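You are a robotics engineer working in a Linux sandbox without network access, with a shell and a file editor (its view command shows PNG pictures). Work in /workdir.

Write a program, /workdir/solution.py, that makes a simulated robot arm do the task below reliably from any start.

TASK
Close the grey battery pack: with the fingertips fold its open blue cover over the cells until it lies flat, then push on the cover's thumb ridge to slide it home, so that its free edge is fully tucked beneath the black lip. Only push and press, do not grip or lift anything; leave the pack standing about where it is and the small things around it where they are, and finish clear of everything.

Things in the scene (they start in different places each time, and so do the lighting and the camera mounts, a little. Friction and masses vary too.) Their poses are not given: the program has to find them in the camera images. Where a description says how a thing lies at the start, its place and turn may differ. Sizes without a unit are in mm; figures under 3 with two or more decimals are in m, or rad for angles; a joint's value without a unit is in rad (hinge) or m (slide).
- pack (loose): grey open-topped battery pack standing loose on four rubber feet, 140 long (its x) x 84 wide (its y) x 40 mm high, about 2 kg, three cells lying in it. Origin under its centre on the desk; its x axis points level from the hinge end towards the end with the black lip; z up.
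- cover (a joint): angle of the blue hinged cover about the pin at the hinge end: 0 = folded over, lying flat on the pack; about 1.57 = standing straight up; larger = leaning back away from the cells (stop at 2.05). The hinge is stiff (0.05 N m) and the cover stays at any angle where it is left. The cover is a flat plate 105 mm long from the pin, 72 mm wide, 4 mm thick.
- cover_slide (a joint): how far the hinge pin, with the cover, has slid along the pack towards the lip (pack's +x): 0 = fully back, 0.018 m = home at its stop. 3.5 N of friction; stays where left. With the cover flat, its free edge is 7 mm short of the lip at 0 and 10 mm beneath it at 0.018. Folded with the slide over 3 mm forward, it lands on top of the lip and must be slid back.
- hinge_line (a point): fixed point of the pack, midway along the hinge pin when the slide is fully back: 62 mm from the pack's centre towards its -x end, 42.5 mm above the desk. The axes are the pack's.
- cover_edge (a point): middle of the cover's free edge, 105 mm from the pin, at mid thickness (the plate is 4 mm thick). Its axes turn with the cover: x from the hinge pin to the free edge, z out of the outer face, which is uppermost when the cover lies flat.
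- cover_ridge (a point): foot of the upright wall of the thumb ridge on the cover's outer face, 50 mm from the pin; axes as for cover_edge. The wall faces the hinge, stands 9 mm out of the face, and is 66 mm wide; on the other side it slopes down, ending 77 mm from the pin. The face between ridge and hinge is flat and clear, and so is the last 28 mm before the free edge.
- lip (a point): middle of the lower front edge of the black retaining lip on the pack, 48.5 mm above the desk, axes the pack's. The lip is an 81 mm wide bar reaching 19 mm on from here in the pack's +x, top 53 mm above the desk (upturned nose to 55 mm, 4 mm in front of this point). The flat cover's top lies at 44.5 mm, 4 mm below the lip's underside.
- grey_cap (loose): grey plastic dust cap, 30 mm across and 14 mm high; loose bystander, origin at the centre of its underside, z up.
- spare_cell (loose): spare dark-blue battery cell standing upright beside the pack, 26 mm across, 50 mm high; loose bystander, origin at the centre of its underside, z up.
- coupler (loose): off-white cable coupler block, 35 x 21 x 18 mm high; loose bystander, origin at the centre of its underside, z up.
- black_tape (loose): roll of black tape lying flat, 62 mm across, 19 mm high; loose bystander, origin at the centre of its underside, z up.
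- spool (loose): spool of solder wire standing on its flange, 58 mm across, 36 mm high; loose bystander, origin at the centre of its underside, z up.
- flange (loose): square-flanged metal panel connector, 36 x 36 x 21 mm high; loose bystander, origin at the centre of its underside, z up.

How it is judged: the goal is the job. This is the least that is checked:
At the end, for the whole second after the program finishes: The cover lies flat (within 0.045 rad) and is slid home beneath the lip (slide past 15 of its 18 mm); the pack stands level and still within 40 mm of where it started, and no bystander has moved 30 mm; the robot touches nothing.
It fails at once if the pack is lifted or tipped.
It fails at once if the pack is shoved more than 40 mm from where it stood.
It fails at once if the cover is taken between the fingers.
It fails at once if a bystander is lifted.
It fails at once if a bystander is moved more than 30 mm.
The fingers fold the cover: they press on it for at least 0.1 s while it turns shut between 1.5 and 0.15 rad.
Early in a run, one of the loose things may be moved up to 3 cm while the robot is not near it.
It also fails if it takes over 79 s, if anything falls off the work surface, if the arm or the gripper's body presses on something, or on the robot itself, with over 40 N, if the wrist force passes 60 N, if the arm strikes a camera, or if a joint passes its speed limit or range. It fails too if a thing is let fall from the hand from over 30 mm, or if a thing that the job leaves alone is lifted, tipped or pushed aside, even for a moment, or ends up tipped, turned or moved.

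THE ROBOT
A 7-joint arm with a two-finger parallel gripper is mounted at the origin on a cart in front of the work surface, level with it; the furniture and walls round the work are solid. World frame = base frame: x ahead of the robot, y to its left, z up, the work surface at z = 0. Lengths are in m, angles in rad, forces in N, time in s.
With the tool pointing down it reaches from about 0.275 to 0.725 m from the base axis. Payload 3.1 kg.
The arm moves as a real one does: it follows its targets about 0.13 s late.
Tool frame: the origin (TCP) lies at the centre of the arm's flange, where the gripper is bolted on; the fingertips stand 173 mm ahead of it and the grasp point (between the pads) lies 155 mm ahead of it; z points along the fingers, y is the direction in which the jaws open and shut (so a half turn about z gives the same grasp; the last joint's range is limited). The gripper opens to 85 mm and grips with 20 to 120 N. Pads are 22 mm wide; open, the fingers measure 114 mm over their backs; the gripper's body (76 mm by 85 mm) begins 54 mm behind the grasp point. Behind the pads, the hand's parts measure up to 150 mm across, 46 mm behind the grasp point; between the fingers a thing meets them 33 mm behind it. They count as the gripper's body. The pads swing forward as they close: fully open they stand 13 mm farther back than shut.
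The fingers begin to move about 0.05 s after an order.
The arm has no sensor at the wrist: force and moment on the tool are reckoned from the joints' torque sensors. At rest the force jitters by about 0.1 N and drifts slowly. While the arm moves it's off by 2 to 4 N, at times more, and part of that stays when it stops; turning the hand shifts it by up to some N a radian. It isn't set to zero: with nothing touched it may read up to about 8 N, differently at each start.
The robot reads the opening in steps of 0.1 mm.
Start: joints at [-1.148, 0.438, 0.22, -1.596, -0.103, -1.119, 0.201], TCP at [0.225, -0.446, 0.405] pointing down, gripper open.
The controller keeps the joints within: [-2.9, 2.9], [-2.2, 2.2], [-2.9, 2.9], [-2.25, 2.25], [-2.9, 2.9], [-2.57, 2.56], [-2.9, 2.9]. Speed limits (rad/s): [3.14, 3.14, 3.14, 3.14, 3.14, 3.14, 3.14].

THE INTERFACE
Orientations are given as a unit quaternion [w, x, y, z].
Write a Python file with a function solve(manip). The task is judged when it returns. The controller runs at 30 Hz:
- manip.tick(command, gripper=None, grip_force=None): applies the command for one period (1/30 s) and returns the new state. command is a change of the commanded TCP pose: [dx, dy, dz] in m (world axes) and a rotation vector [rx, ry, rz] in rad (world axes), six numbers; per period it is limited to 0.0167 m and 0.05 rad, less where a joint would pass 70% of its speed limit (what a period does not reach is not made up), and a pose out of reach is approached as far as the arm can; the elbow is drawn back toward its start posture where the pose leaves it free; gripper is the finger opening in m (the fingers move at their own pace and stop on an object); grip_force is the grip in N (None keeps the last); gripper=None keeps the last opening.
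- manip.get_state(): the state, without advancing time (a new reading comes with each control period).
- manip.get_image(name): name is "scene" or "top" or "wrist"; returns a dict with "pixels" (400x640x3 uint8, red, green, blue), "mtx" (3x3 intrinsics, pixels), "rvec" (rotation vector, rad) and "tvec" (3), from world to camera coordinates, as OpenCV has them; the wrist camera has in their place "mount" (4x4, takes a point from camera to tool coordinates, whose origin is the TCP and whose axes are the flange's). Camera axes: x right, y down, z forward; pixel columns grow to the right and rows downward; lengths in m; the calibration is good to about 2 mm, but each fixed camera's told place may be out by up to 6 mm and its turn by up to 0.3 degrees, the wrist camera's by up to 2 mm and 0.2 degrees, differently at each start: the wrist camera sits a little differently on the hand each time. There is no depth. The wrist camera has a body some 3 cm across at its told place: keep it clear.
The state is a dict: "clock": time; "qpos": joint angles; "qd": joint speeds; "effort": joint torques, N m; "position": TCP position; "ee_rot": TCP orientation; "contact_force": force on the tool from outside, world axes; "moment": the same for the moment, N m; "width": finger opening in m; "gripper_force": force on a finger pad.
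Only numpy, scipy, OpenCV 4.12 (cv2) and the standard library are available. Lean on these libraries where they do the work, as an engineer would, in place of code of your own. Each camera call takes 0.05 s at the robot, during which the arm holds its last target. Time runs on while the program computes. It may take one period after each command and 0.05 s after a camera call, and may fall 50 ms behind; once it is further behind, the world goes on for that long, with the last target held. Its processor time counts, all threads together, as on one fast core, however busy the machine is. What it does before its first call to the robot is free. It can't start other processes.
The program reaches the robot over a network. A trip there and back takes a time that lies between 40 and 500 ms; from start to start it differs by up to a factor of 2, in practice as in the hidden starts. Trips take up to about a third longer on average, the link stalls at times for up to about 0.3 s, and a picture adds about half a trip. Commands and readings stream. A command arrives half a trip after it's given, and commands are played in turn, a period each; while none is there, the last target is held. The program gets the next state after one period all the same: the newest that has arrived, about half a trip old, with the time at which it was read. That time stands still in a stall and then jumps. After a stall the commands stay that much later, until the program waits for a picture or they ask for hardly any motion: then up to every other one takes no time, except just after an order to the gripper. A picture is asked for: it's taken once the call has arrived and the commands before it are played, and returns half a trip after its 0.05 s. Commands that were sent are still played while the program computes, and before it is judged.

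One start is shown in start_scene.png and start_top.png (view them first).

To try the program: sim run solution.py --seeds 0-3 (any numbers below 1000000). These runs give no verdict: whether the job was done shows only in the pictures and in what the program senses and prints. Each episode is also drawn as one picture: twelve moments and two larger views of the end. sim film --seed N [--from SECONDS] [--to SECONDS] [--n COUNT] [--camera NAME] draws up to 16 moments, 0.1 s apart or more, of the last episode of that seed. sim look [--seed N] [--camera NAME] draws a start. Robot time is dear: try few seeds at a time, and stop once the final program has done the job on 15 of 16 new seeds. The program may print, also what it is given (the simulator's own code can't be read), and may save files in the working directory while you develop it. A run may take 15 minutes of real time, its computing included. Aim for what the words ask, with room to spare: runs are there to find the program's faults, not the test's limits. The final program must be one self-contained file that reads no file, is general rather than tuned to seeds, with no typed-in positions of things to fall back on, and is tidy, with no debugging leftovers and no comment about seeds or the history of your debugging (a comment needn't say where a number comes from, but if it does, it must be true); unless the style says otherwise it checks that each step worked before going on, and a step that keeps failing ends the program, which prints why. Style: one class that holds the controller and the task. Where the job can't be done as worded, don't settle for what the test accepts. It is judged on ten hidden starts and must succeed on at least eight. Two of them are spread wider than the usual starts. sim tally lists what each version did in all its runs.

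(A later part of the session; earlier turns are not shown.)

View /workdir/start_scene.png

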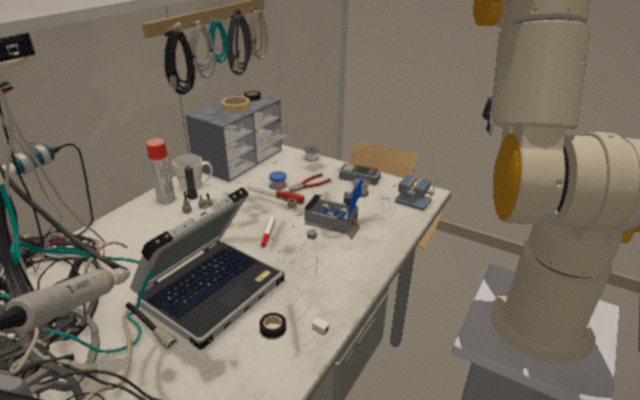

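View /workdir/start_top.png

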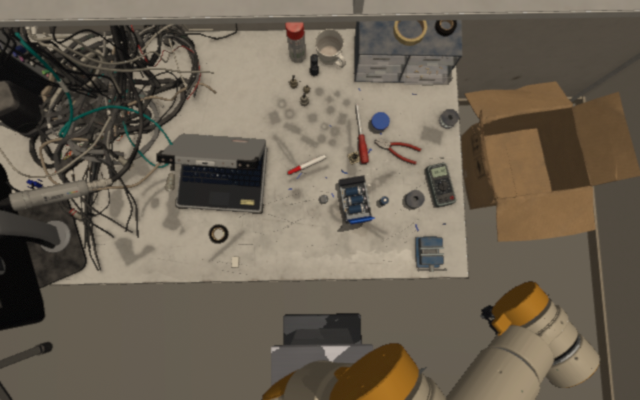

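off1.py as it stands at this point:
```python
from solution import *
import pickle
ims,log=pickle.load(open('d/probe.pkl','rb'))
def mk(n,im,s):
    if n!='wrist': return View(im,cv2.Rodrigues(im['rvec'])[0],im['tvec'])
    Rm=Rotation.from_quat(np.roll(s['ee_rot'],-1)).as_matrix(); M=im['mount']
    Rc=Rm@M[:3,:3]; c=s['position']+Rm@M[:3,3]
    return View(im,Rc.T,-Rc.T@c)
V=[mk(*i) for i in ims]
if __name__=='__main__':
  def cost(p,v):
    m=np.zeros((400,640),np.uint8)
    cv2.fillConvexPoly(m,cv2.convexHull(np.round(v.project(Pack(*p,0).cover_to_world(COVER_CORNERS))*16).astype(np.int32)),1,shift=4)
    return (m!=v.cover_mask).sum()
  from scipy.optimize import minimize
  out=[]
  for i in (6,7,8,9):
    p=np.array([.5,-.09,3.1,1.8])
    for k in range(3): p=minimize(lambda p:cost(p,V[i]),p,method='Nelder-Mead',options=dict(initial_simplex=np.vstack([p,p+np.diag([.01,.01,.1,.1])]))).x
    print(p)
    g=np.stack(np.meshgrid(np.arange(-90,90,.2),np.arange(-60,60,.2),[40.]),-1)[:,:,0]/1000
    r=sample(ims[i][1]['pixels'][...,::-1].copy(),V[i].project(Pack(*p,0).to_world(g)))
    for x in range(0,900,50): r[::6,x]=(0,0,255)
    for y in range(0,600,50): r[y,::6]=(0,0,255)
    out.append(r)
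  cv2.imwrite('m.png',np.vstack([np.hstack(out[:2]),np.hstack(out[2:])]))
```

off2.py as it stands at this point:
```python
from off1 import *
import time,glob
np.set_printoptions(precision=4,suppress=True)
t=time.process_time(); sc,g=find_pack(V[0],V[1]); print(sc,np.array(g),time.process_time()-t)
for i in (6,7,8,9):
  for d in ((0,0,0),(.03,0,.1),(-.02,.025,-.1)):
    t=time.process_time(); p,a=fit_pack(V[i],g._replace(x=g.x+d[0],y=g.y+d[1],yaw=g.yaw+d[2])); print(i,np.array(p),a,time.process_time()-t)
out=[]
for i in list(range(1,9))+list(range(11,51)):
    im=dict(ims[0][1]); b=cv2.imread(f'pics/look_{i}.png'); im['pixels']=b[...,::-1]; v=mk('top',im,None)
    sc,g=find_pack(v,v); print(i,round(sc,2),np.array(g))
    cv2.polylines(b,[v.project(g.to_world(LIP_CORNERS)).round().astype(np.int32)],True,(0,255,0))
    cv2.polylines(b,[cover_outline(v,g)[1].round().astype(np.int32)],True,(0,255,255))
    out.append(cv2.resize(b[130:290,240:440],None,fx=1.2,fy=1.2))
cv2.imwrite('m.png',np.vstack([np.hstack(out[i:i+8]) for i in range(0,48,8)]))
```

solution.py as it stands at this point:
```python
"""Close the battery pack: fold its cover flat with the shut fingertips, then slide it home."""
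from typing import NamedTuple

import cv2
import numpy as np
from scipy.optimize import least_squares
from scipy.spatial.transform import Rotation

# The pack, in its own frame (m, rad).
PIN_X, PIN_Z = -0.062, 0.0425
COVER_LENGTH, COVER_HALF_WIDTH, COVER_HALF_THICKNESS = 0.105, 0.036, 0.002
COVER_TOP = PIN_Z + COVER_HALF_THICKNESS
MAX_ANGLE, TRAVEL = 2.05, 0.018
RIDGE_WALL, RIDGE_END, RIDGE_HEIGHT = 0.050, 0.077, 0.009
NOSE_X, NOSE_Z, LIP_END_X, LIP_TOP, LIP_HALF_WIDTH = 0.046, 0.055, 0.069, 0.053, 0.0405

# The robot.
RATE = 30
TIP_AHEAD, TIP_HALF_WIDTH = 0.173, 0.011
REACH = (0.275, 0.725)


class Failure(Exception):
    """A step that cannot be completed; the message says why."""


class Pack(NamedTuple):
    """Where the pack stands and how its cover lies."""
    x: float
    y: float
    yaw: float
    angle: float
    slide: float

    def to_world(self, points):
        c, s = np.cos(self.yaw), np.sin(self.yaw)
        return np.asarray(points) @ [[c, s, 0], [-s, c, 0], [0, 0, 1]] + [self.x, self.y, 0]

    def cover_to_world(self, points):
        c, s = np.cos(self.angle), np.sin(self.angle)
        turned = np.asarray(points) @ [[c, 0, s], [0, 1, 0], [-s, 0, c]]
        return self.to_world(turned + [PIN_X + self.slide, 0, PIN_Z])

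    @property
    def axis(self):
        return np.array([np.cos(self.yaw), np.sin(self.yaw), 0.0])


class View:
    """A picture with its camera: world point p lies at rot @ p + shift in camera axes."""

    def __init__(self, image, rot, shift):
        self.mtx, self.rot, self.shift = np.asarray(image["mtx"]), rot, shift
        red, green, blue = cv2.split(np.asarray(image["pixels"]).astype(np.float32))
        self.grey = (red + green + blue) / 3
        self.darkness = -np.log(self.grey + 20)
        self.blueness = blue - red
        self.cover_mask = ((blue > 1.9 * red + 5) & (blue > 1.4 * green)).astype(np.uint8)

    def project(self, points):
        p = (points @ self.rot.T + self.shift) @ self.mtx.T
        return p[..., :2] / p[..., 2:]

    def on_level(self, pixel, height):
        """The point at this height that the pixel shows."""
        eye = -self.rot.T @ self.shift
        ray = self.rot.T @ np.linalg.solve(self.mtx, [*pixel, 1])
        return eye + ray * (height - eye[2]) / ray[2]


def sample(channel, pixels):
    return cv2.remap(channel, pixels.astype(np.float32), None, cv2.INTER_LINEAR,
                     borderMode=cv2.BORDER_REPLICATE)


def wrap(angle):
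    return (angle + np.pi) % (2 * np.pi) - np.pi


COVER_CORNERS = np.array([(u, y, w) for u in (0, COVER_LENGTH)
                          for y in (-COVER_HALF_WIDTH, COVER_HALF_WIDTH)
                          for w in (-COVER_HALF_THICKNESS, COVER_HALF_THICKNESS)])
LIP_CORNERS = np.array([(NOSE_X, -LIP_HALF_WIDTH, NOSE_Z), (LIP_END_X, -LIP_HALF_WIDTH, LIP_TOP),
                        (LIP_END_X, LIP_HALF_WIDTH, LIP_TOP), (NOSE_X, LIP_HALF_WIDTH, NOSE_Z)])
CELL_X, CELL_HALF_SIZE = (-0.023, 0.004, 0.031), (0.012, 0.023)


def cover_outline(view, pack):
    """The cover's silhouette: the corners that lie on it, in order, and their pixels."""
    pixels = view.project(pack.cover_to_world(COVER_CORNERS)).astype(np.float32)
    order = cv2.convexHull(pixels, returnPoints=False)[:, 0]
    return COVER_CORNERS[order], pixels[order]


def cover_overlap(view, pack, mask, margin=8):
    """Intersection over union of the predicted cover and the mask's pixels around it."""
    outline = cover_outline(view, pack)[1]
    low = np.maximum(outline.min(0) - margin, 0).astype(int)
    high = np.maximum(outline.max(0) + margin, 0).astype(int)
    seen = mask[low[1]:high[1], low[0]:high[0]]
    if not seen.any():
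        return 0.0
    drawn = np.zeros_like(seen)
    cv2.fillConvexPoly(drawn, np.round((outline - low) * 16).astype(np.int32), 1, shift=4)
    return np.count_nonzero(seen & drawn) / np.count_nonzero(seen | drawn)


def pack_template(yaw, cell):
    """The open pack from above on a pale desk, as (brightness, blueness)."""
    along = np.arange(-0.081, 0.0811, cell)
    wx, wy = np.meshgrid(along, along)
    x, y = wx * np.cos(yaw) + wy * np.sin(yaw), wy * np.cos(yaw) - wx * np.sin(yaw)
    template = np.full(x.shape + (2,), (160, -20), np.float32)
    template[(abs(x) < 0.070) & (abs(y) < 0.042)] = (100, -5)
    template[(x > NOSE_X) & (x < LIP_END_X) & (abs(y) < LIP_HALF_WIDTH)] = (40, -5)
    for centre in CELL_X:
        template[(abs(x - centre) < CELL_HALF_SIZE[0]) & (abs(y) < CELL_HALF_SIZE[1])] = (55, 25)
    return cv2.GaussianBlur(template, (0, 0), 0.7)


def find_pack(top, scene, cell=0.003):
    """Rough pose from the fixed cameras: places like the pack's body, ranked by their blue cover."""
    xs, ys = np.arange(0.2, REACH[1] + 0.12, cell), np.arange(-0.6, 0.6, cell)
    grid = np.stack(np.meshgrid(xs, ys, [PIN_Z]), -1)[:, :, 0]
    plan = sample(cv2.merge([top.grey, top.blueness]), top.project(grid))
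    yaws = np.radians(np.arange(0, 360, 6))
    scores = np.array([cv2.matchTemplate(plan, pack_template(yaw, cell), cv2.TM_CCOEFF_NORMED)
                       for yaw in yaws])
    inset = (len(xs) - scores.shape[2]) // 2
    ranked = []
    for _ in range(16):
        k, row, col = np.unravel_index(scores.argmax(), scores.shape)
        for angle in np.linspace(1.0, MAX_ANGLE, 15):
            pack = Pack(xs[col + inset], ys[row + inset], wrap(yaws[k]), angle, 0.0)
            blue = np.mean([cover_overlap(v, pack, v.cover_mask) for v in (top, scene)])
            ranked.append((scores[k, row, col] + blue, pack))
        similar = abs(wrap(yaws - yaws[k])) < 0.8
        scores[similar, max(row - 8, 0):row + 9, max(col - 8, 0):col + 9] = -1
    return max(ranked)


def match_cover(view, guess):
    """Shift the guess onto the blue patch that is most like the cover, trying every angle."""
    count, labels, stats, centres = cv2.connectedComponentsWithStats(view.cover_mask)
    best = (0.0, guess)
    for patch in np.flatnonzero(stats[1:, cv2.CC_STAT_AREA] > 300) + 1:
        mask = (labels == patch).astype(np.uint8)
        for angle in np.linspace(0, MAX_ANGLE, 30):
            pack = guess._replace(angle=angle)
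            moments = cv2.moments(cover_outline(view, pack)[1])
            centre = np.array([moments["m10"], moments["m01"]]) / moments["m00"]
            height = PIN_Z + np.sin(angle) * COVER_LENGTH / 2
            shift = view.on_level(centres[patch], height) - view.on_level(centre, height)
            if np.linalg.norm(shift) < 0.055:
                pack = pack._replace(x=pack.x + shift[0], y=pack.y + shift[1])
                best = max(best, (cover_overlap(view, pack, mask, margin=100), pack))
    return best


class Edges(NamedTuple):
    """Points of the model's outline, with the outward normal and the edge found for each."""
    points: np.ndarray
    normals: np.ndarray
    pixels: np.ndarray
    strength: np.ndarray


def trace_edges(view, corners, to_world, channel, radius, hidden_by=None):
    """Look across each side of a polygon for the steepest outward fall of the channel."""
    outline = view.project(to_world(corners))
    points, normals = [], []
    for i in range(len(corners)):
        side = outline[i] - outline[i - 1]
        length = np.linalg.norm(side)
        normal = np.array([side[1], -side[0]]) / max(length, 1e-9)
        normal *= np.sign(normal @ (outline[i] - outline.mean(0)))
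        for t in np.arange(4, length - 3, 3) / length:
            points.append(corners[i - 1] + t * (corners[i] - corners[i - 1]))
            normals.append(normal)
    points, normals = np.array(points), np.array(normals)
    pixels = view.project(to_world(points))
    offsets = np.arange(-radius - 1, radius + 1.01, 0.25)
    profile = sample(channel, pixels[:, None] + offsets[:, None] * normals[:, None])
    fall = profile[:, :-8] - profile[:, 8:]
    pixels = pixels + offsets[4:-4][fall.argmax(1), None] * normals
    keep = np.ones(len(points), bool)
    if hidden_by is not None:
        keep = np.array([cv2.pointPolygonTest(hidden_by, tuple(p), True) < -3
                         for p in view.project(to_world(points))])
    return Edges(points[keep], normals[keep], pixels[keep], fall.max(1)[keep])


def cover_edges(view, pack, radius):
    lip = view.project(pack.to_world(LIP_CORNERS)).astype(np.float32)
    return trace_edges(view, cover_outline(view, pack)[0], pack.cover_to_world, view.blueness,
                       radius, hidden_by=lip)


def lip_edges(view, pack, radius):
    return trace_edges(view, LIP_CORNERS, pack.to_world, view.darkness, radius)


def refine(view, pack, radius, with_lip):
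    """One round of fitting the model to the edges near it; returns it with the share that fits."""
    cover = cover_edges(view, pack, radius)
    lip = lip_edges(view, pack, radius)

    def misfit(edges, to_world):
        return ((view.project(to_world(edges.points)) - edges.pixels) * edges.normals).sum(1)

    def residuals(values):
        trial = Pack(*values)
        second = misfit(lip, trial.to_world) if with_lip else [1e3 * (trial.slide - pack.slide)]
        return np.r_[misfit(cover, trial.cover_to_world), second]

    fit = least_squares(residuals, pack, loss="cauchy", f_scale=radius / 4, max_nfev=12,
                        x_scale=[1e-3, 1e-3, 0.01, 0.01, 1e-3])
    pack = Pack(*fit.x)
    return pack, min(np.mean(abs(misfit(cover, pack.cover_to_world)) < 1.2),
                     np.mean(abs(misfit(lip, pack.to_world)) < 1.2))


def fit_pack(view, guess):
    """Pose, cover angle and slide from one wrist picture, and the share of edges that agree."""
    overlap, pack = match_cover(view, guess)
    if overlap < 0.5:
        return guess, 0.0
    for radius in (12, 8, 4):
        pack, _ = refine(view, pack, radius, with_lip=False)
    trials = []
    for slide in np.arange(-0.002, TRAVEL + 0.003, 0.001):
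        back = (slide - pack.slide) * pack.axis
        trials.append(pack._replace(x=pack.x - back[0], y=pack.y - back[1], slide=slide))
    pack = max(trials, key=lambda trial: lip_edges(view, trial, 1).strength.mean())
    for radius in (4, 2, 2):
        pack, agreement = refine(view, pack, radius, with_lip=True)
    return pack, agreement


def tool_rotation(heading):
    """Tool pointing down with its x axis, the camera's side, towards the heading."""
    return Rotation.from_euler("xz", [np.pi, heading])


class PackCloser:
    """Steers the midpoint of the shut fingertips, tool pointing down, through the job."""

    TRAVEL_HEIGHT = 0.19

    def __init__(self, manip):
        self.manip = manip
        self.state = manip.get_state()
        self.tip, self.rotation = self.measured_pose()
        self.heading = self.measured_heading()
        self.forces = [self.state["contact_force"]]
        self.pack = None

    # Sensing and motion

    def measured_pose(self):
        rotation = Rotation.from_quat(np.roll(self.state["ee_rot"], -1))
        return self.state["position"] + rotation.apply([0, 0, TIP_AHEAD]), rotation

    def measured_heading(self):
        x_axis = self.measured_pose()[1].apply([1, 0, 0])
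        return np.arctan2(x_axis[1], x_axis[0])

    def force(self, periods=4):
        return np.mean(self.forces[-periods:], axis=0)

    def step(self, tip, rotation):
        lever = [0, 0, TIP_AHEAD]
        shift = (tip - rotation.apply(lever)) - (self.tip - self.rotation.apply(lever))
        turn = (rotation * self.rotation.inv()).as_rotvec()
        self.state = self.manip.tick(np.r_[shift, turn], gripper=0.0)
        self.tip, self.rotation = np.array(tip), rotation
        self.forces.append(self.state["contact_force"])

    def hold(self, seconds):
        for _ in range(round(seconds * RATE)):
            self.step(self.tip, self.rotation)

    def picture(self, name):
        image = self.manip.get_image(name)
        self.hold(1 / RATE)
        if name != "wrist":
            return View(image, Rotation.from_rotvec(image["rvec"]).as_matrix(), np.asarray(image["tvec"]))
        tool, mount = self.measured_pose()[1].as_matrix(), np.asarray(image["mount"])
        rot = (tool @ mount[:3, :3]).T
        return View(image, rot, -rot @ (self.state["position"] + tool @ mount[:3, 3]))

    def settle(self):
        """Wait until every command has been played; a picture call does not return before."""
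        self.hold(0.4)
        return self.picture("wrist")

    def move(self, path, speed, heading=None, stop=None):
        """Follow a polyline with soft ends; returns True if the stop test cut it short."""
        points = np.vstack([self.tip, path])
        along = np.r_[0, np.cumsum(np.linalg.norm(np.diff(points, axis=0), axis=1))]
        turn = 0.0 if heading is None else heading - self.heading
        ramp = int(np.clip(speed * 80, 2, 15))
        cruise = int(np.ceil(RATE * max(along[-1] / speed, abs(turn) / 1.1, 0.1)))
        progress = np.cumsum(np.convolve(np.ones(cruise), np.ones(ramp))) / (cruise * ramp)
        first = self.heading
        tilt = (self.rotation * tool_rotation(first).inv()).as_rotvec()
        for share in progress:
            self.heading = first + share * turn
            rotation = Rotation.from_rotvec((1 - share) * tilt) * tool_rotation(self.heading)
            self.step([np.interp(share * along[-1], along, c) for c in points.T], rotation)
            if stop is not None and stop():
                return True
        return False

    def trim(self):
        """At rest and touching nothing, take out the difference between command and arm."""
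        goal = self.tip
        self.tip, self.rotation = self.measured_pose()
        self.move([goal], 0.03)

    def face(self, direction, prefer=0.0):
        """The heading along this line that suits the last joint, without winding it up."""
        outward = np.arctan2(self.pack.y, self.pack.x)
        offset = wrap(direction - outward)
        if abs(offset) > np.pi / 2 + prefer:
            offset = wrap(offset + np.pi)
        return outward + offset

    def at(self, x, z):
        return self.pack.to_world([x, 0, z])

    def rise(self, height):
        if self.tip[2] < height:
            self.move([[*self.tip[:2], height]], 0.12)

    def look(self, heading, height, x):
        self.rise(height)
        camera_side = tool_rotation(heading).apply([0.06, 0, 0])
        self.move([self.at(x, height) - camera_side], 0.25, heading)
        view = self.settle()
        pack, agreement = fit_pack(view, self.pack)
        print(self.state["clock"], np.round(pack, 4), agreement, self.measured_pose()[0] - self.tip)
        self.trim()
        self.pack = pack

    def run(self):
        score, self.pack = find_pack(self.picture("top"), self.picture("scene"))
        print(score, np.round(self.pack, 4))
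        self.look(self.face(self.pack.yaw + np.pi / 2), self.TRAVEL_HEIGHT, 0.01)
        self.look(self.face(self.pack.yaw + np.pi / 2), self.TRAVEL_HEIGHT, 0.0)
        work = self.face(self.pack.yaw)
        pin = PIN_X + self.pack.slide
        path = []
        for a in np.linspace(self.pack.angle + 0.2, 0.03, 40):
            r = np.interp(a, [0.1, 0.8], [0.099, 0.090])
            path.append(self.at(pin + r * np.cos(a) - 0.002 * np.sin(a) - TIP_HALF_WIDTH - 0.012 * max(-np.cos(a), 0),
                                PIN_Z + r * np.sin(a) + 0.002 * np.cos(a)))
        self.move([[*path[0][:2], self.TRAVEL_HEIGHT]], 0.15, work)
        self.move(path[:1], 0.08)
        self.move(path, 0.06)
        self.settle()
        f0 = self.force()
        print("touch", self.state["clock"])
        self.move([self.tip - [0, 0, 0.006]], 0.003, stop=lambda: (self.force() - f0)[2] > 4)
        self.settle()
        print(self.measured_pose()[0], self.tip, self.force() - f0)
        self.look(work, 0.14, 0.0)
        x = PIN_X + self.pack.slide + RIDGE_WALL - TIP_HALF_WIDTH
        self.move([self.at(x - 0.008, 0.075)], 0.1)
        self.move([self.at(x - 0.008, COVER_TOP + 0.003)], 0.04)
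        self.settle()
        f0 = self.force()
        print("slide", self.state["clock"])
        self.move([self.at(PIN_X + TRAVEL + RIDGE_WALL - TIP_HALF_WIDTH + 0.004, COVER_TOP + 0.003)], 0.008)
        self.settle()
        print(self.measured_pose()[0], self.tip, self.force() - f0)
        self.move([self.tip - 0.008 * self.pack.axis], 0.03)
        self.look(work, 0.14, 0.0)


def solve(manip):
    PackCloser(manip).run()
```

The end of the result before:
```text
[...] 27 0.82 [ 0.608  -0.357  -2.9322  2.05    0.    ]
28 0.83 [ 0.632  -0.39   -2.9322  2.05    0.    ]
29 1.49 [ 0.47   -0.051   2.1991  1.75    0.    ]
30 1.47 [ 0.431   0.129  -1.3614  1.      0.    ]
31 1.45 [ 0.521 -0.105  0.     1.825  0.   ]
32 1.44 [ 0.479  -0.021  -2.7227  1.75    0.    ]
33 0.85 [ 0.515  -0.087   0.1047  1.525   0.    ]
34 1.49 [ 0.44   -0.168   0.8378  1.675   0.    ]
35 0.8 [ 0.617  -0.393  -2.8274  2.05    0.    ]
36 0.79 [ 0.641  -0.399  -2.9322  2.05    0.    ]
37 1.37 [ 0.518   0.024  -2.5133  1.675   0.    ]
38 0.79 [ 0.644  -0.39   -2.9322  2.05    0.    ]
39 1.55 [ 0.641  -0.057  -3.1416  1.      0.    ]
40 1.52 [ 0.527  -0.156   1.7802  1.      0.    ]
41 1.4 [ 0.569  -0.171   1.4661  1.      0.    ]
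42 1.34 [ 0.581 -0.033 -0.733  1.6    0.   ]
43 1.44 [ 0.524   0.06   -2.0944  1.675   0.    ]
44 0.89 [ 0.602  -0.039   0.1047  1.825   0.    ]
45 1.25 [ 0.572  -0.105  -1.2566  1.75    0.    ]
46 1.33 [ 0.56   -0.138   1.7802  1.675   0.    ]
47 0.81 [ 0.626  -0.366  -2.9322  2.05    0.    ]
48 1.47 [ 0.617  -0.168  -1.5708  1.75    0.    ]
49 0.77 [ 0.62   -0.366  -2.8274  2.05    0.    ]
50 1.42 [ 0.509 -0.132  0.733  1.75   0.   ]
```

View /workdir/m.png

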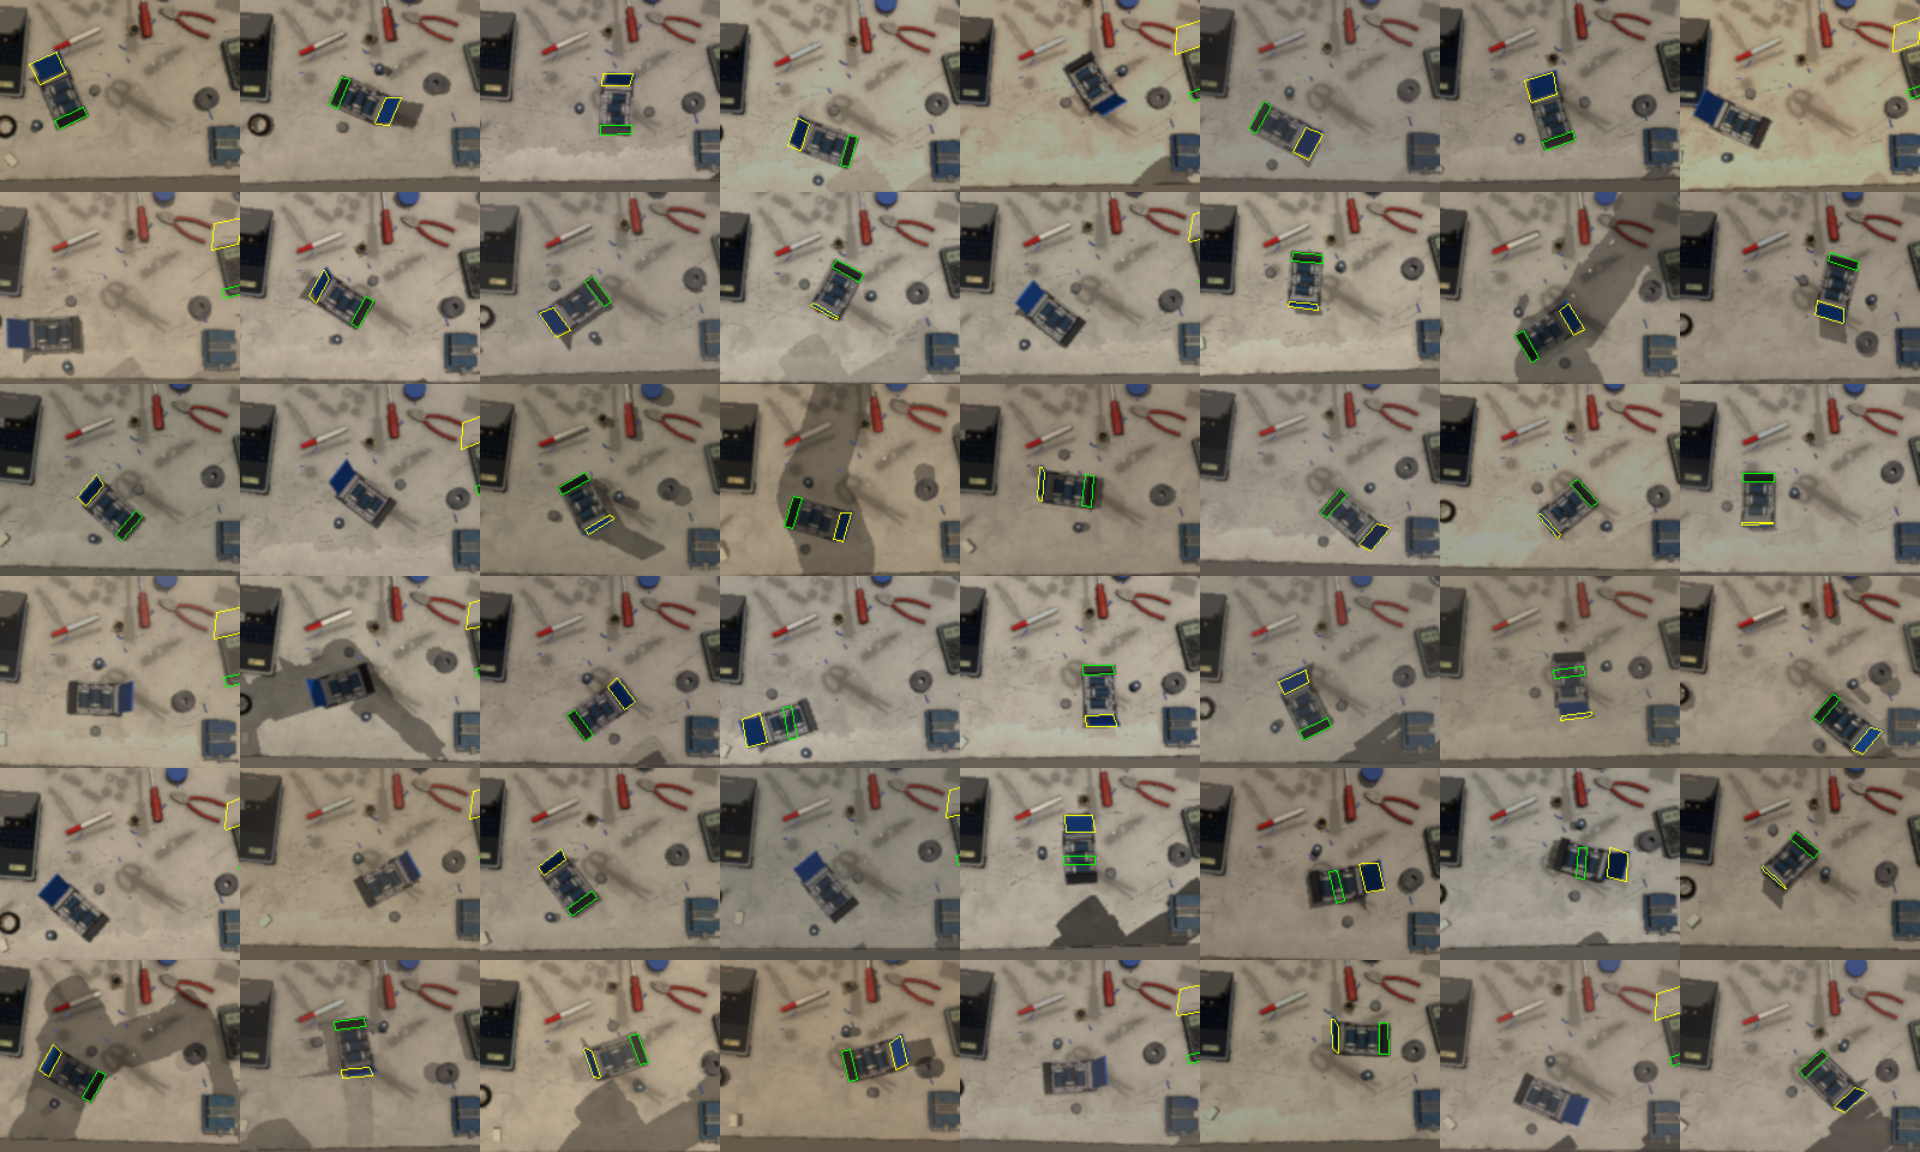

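```bash
cd /workdir; cat > off3.py <<'E'
from off1 import *
out=[]
for i in (6,11,27,33,36,38,44,47,49,26,28,23):
    b=cv2.imread(f'pics/look_{i}.png')[100:280,240:460]; B,G,R=cv2.split(b.astype(np.float32))
    f=(B-np.maximum(R,G))/(B+10)
    f2=(B-R)/(B+10)
    o=np.hstack([b,cv2.applyColorMap(np.clip(f*255/.6,0,255).astype(np.uint8),cv2.COLORMAP_JET)])
    out.append(cv2.resize(o,None,fx=1.45,fy=1.45))
cv2.imwrite('m.png',np.vstack([np.hstack(out[i:i+3]) for i in range(0,12,3)]))
E
python off3.py
```

View /workdir/m.png

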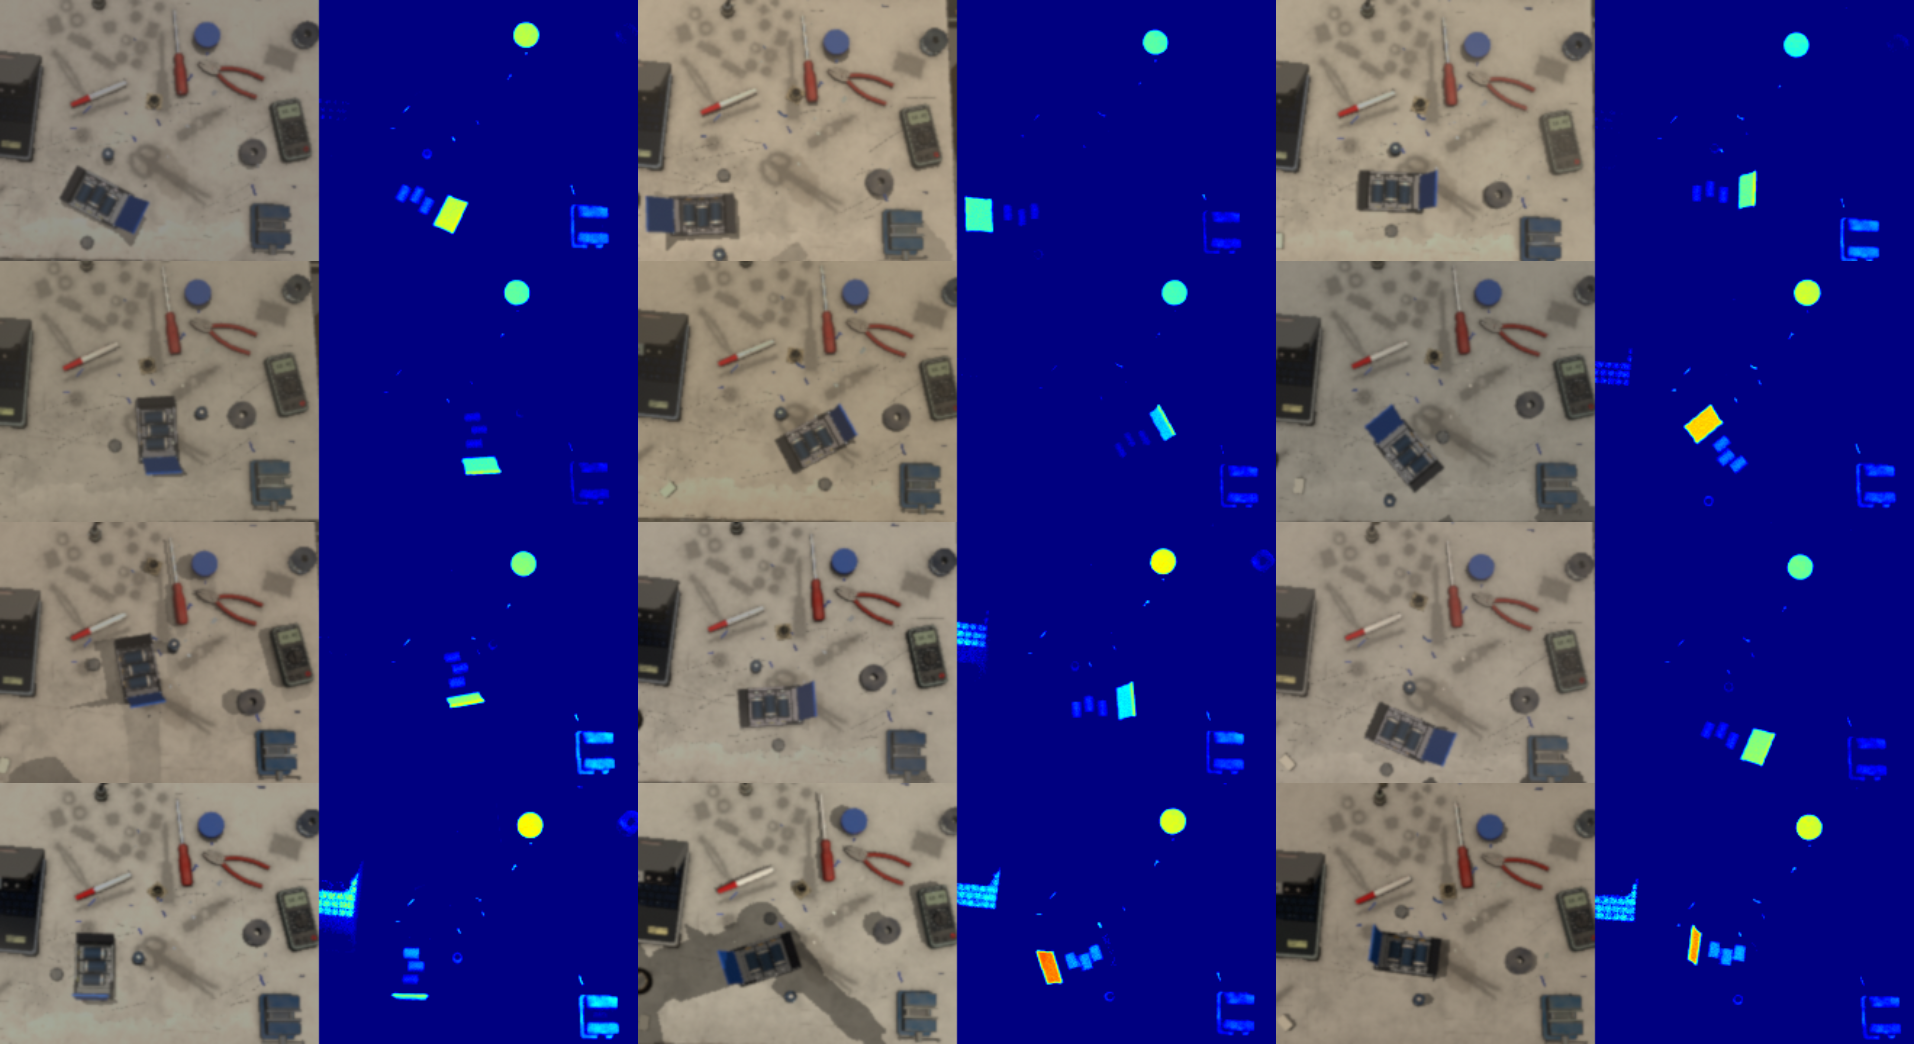

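```bash
cd /workdir; python - <<'E'
s=open('solution.py').read()
a=s.index("        red, green, blue = cv2.split"); b=s.index("    def project")
s=s[:a]+'''        pixels = np.asarray(image["pixels"]).astype(np.float32)
        coarse = pixels[::4, ::4].reshape(-1, 3)
        brightness = coarse.sum(1)
        white = np.median(coarse[brightness >= np.percentile(brightness, 70)], axis=0) + 1
        red, green, blue = cv2.split(pixels * (180 / white))
        self.darkness = -np.log((red + green + blue) / 3 + 20)
        self.blue_excess = blue - (red + green) / 2
        self.blueness = np.maximum(blue - np.maximum(red, green), 0) / (blue + 15)

'''+s[b:]
a=s.index("def cover_overlap"); b=s.index("class Edges")
s=s[:a]+'''def cover_window(view, pack, margin):
    """The part of the picture around the predicted cover, and the cover drawn in it."""
    outline = cover_outline(view, pack)[1]
    size = view.blueness.shape[::-1]
    low = np.clip(outline.min(0) - margin, 0, np.subtract(size, 1)).astype(int)
    high = np.clip(outline.max(0) + margin, low + 1, size).astype(int)
    drawn = np.zeros((high - low)[::-1], np.uint8)
    cv2.fillConvexPoly(drawn, np.round((outline - low) * 16).astype(np.int32), 1, shift=4)
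    return np.s_[low[1]:high[1], low[0]:high[0]], drawn


def cover_likeness(view, pack):
    """0 to 1: how well a clearly blue patch fills the predicted cover, give or take a few pixels."""
    window, drawn = cover_window(view, pack, margin=7)
    drawn = drawn[3:-3, 3:-3].astype(np.float32)
    if drawn.size == 0 or drawn.std() == 0:
        return 0.0
    seen = view.blueness[window]
    match = cv2.matchTemplate(seen, drawn, cv2.TM_CCOEFF_NORMED).max()
    return match * min(seen.max() / 0.3, 1.0)


def pack_template(yaw, cell):
    """The pack from above on a pale desk, without its hinge end: darkness, blueness and extent."""
    along = np.arange(-0.090, 0.0901, cell)
    wx, wy = np.meshgrid(along, along)
    x, y = wx * np.cos(yaw) + wy * np.sin(yaw), wy * np.cos(yaw) - wx * np.sin(yaw)
    body = (x < 0.070) & (abs(y) < 0.042)
    lip = body & (x > NOSE_X)
    cells = (abs(x[..., None] - CELL_X).min(-1) < CELL_HALF_SIZE[0]) & (abs(y) < CELL_HALF_SIZE[1])
    extent = (x > -0.045) & (x < 0.080) & (abs(y) < 0.052)
    darkness, blueness = (cv2.GaussianBlur(layer.astype(np.float32), (0, 0), 0.8)
                          for layer in (0.5 * body + 0.5 * lip + 0.4 * cells, cells))
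    return darkness, blueness, extent.astype(np.float32)


def find_pack(top, scene, cell=0.004):
    """Rough pose from the fixed cameras: places like the pack's body, ranked by their blue cover."""
    xs, ys = np.arange(0.2, REACH[1] + 0.12, cell), np.arange(-0.55, 0.55, cell)
    pixels = top.project(np.stack(np.meshgrid(xs, ys, [PIN_Z]), -1)[:, :, 0])
    plans = sample(top.darkness, pixels), sample(top.blueness, pixels)
    yaws = np.radians(np.arange(0, 360, 7.5))
    scores = []
    for yaw in yaws:
        *layers, extent = pack_template(yaw, cell)
        matches = [cv2.matchTemplate(plan, layer, cv2.TM_CCOEFF_NORMED, mask=extent)
                   for plan, layer in zip(plans, layers)]
        scores.append(np.where(np.abs(matches) <= 1, matches, 0).mean(0))
    scores = np.array(scores)
    inset = (len(xs) - scores.shape[2]) // 2
    ranked = []
    for _ in range(12):
        k, row, col = np.unravel_index(scores.argmax(), scores.shape)
        for angle in np.linspace(1.2, MAX_ANGLE, 12):
            pack = Pack(xs[col + inset], ys[row + inset], wrap(yaws[k]), angle, 0.0)
            blue = np.mean([cover_likeness(view, pack) for view in (top, scene)])
            ranked.append((scores[k, row, col] + blue / 2, pack))
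        similar = abs(wrap(yaws - yaws[k])) < 0.8
        scores[similar, max(row - 5, 0):row + 6, max(col - 5, 0):col + 6] = -1
    find_pack.ranked = ranked
    return max(ranked)


def match_cover(view, guess, leeway=0.055):
    """Shift the guess onto the blue patch that is most like the cover, trying every angle."""
    shapes = []
    for angle in np.linspace(0, MAX_ANGLE, 30):
        pack = guess._replace(angle=angle)
        moments = cv2.moments(cover_outline(view, pack)[1])
        height = PIN_Z + np.sin(angle) * COVER_LENGTH / 2
        centre = np.array([moments["m10"], moments["m01"]]) / moments["m00"]
        shapes.append((pack, view.on_level(centre, height)))
    best = (0.0, guess)
    for level in (0.15, 0.24, 0.33):
        _, labels, stats, centres = cv2.connectedComponentsWithStats((view.blueness > level).astype(np.uint8))
        areas = stats[:, cv2.CC_STAT_AREA]
        for patch in np.flatnonzero(areas[1:] > 500) + 1:
            for pack, centre in shapes:
                shift = view.on_level(centres[patch], centre[2]) - centre
                if np.linalg.norm(shift) < leeway:
                    pack = pack._replace(x=pack.x + shift[0], y=pack.y + shift[1])
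                    window, drawn = cover_window(view, pack, margin=1)
                    common = np.count_nonzero(drawn[labels[window] == patch])
                    best = max(best, (common / (areas[patch] + np.count_nonzero(drawn) - common), pack))
    return best


'''+s[b:]
s=s.replace("pack.cover_to_world, view.blueness,","pack.cover_to_world, view.blue_excess,")
open('solution.py','w').write(s)
s=open('off2.py').read()
s=s.replace("print(i,round(sc,2),np.array(g))","print(i,round(sc,2),np.array(g),'next',round(max(a for a,p in find_pack.ranked if np.hypot(p.x-g.x,p.y-g.y)>.015 or abs(wrap(p.yaw-g.yaw))>.3),2))")
open('off2.py','w').write(s)
E
python off2.py
```

View /workdir/m.png

```text
1.2113296 [ 0.54   -0.106   3.0107  1.6636  0.    ] 0.7321009030000001
6 [ 0.544  -0.0965  3.0505  1.6685 -0.0009] 0.751937984496124 0.049596308000000144
6 [ 0.544  -0.0965  3.0501  1.6687 -0.0009] 0.751937984496124 0.04963736499999993
6 [ 0.5439 -0.0965  3.0502  1.6687 -0.001 ] 0.751937984496124 0.04836816600000016
7 [ 0.544  -0.0978  3.0573  1.6721 -0.0007] 0.9509803921568627 0.043926542000000124
7 [ 0.544  -0.0977  3.0565  1.6721 -0.0007] 0.9411764705882353 0.04714010400000013
7 [ 0.544  -0.0979  3.0572  1.6721 -0.0007] 0.9384615384615385 0.04423219100000009
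8 [ 0.5438 -0.0987  3.0519  1.6662 -0.0008] 0.7401574803149606 0.04907786100000022
8 [ 0.6334 -0.1052  3.0553  0.5535  0.018 ] 0.6623376623376623 0.05722203400000003
8 [ 0.5438 -0.0986  3.0523  1.666  -0.0009] 0.7401574803149606 0.051264580000000226
9 [ 0.5429 -0.0976  3.0586  1.6627 -0.0029] 0.5789473684210527 0.04575000499999993
9 [ 0.5421 -0.0978  3.0538  1.6626 -0.0038] 0.6140350877192983 0.046720865999999805
9 [ 0.5421 -0.0977  3.0541  1.6625 -0.0037] 0.6140350877192983 0.04551392500000029
1 1.26 [ 0.568   0.09   -2.7489  1.8182  0.    ] next 0.94
2 1.29 [ 0.56   -0.062   1.1781  1.8182  0.    ] next 0.92
3 1.23 [ 0.54   -0.106   3.0107  1.6636  0.    ] next 0.96
4 1.28 [ 0.448  -0.026  -1.9635  1.8182  0.    ] next 0.9
5 1.23 [ 0.608  -0.09    0.5236  1.8955  0.    ] next 0.92
6 1.31 [0.488  0.046  1.0472 1.9727 0.    ] next 0.76
7 1.31 [ 0.516  -0.038  -2.8798  1.9727  0.    ] next 0.91
8 1.27 [ 0.504   0.098  -1.9635  1.9727  0.    ] next 0.91
11 1.25 [ 0.456   0.118  -1.5708  1.9727  0.    ] next 0.78
12 1.24 [ 0.54   -0.018  -2.2253  1.7409  0.    ] next 0.93
13 1.19 [ 0.532  -0.006  -0.9163  1.8955  0.    ] next 0.84
14 1.22 [ 0.568  -0.05   -0.5236  1.5864  0.    ] next 0.93
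15 1.3 [ 0.496   0.006  -2.2253  1.8182  0.    ] next 0.95
16 1.26 [ 0.596  -0.022  -0.1309  1.7409  0.    ] next 0.93
17 1.29 [ 0.452  -0.022   2.0944  1.7409  0.    ] next 0.95
18 1.26 [ 0.58   -0.158  -0.2618  1.9727  0.    ] next 0.99
19 1.23 [ 0.492  -0.042  -2.3562  1.7409  0.    ] next 0.94
20 1.27 [ 0.524  -0.074  -2.2253  1.8182  0.    ] next 0.95
21 1.21 [ 0.508  -0.014   0.3927  1.6636  0.    ] next 0.92
22 1.28 [0.472  0.006  1.309  1.7409 0.    ] next 0.91
23 1.26 [ 0.548  -0.03   -1.7017  1.6636  0.    ] next 1.02
24 1.27 [ 0.472  -0.134   0.7854  1.8182  0.    ] next 0.81
25 1.19 [ 0.5    -0.078  -0.9163  1.6636  0.    ] next 0.9
26 1.24 [0.524  0.05   0.     1.6636 0.    ] next 0.95
27 1.23 [0.5    0.006  1.4399 1.8182 0.    ] next 0.95
28 1.28 [ 0.54   -0.022  -1.309   1.8182  0.    ] next 0.99
29 1.27 [ 0.464  -0.054   2.0944  1.7409  0.    ] next 0.91
30 1.28 [ 0.44    0.082  -1.1781  1.8955  0.    ] next 0.95
31 1.25 [ 0.52   -0.11    0.      1.8182  0.    ] next 0.93
32 1.3 [ 0.476  -0.022  -2.618   1.8182  0.    ] next 0.83
33 1.23 [ 0.552  -0.082   0.      1.8955  0.    ] next 0.82
34 1.27 [ 0.436  -0.17    0.7854  1.6636  0.    ] next 0.95
35 1.29 [ 0.448   0.05   -2.2253  1.8955  0.    ] next 0.96
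36 1.24 [ 0.524  -0.126   1.9635  1.6636  0.    ] next 0.79
37 1.24 [ 0.516   0.022  -2.4871  1.6636  0.    ] next 0.94
38 1.3 [ 0.5    -0.034  -2.4871  1.8955  0.    ] next 0.9
39 1.27 [ 0.592  -0.062  -3.1416  1.8182  0.    ] next 0.95
40 1.2 [ 0.516  -0.106   1.7017  1.8955  0.    ] next 0.92
41 1.22 [ 0.58   -0.118   1.309   1.8955  0.    ] next 0.96
42 1.15 [ 0.58   -0.034  -0.7854  1.5864  0.    ] next 0.93
43 1.3 [ 0.524   0.058  -2.0944  1.6636  0.    ] next 0.92
44 1.24 [ 0.6    -0.042   0.1309  1.8182  0.    ] next 0.79
45 1.23 [ 0.572  -0.106  -1.309   1.7409  0.    ] next 0.91
46 1.28 [ 0.56   -0.142   1.8326  1.7409  0.    ] next 0.83
47 1.26 [ 0.52   -0.034   1.5708  1.8182  0.    ] next 0.94
48 1.21 [ 0.616  -0.17   -1.5708  1.8182  0.    ] next 0.91
49 1.27 [ 0.464  -0.018   1.1781  1.8955  0.    ] next 0.79
50 1.23 [ 0.508  -0.134   0.7854  1.7409  0.    ] next 0.81
```

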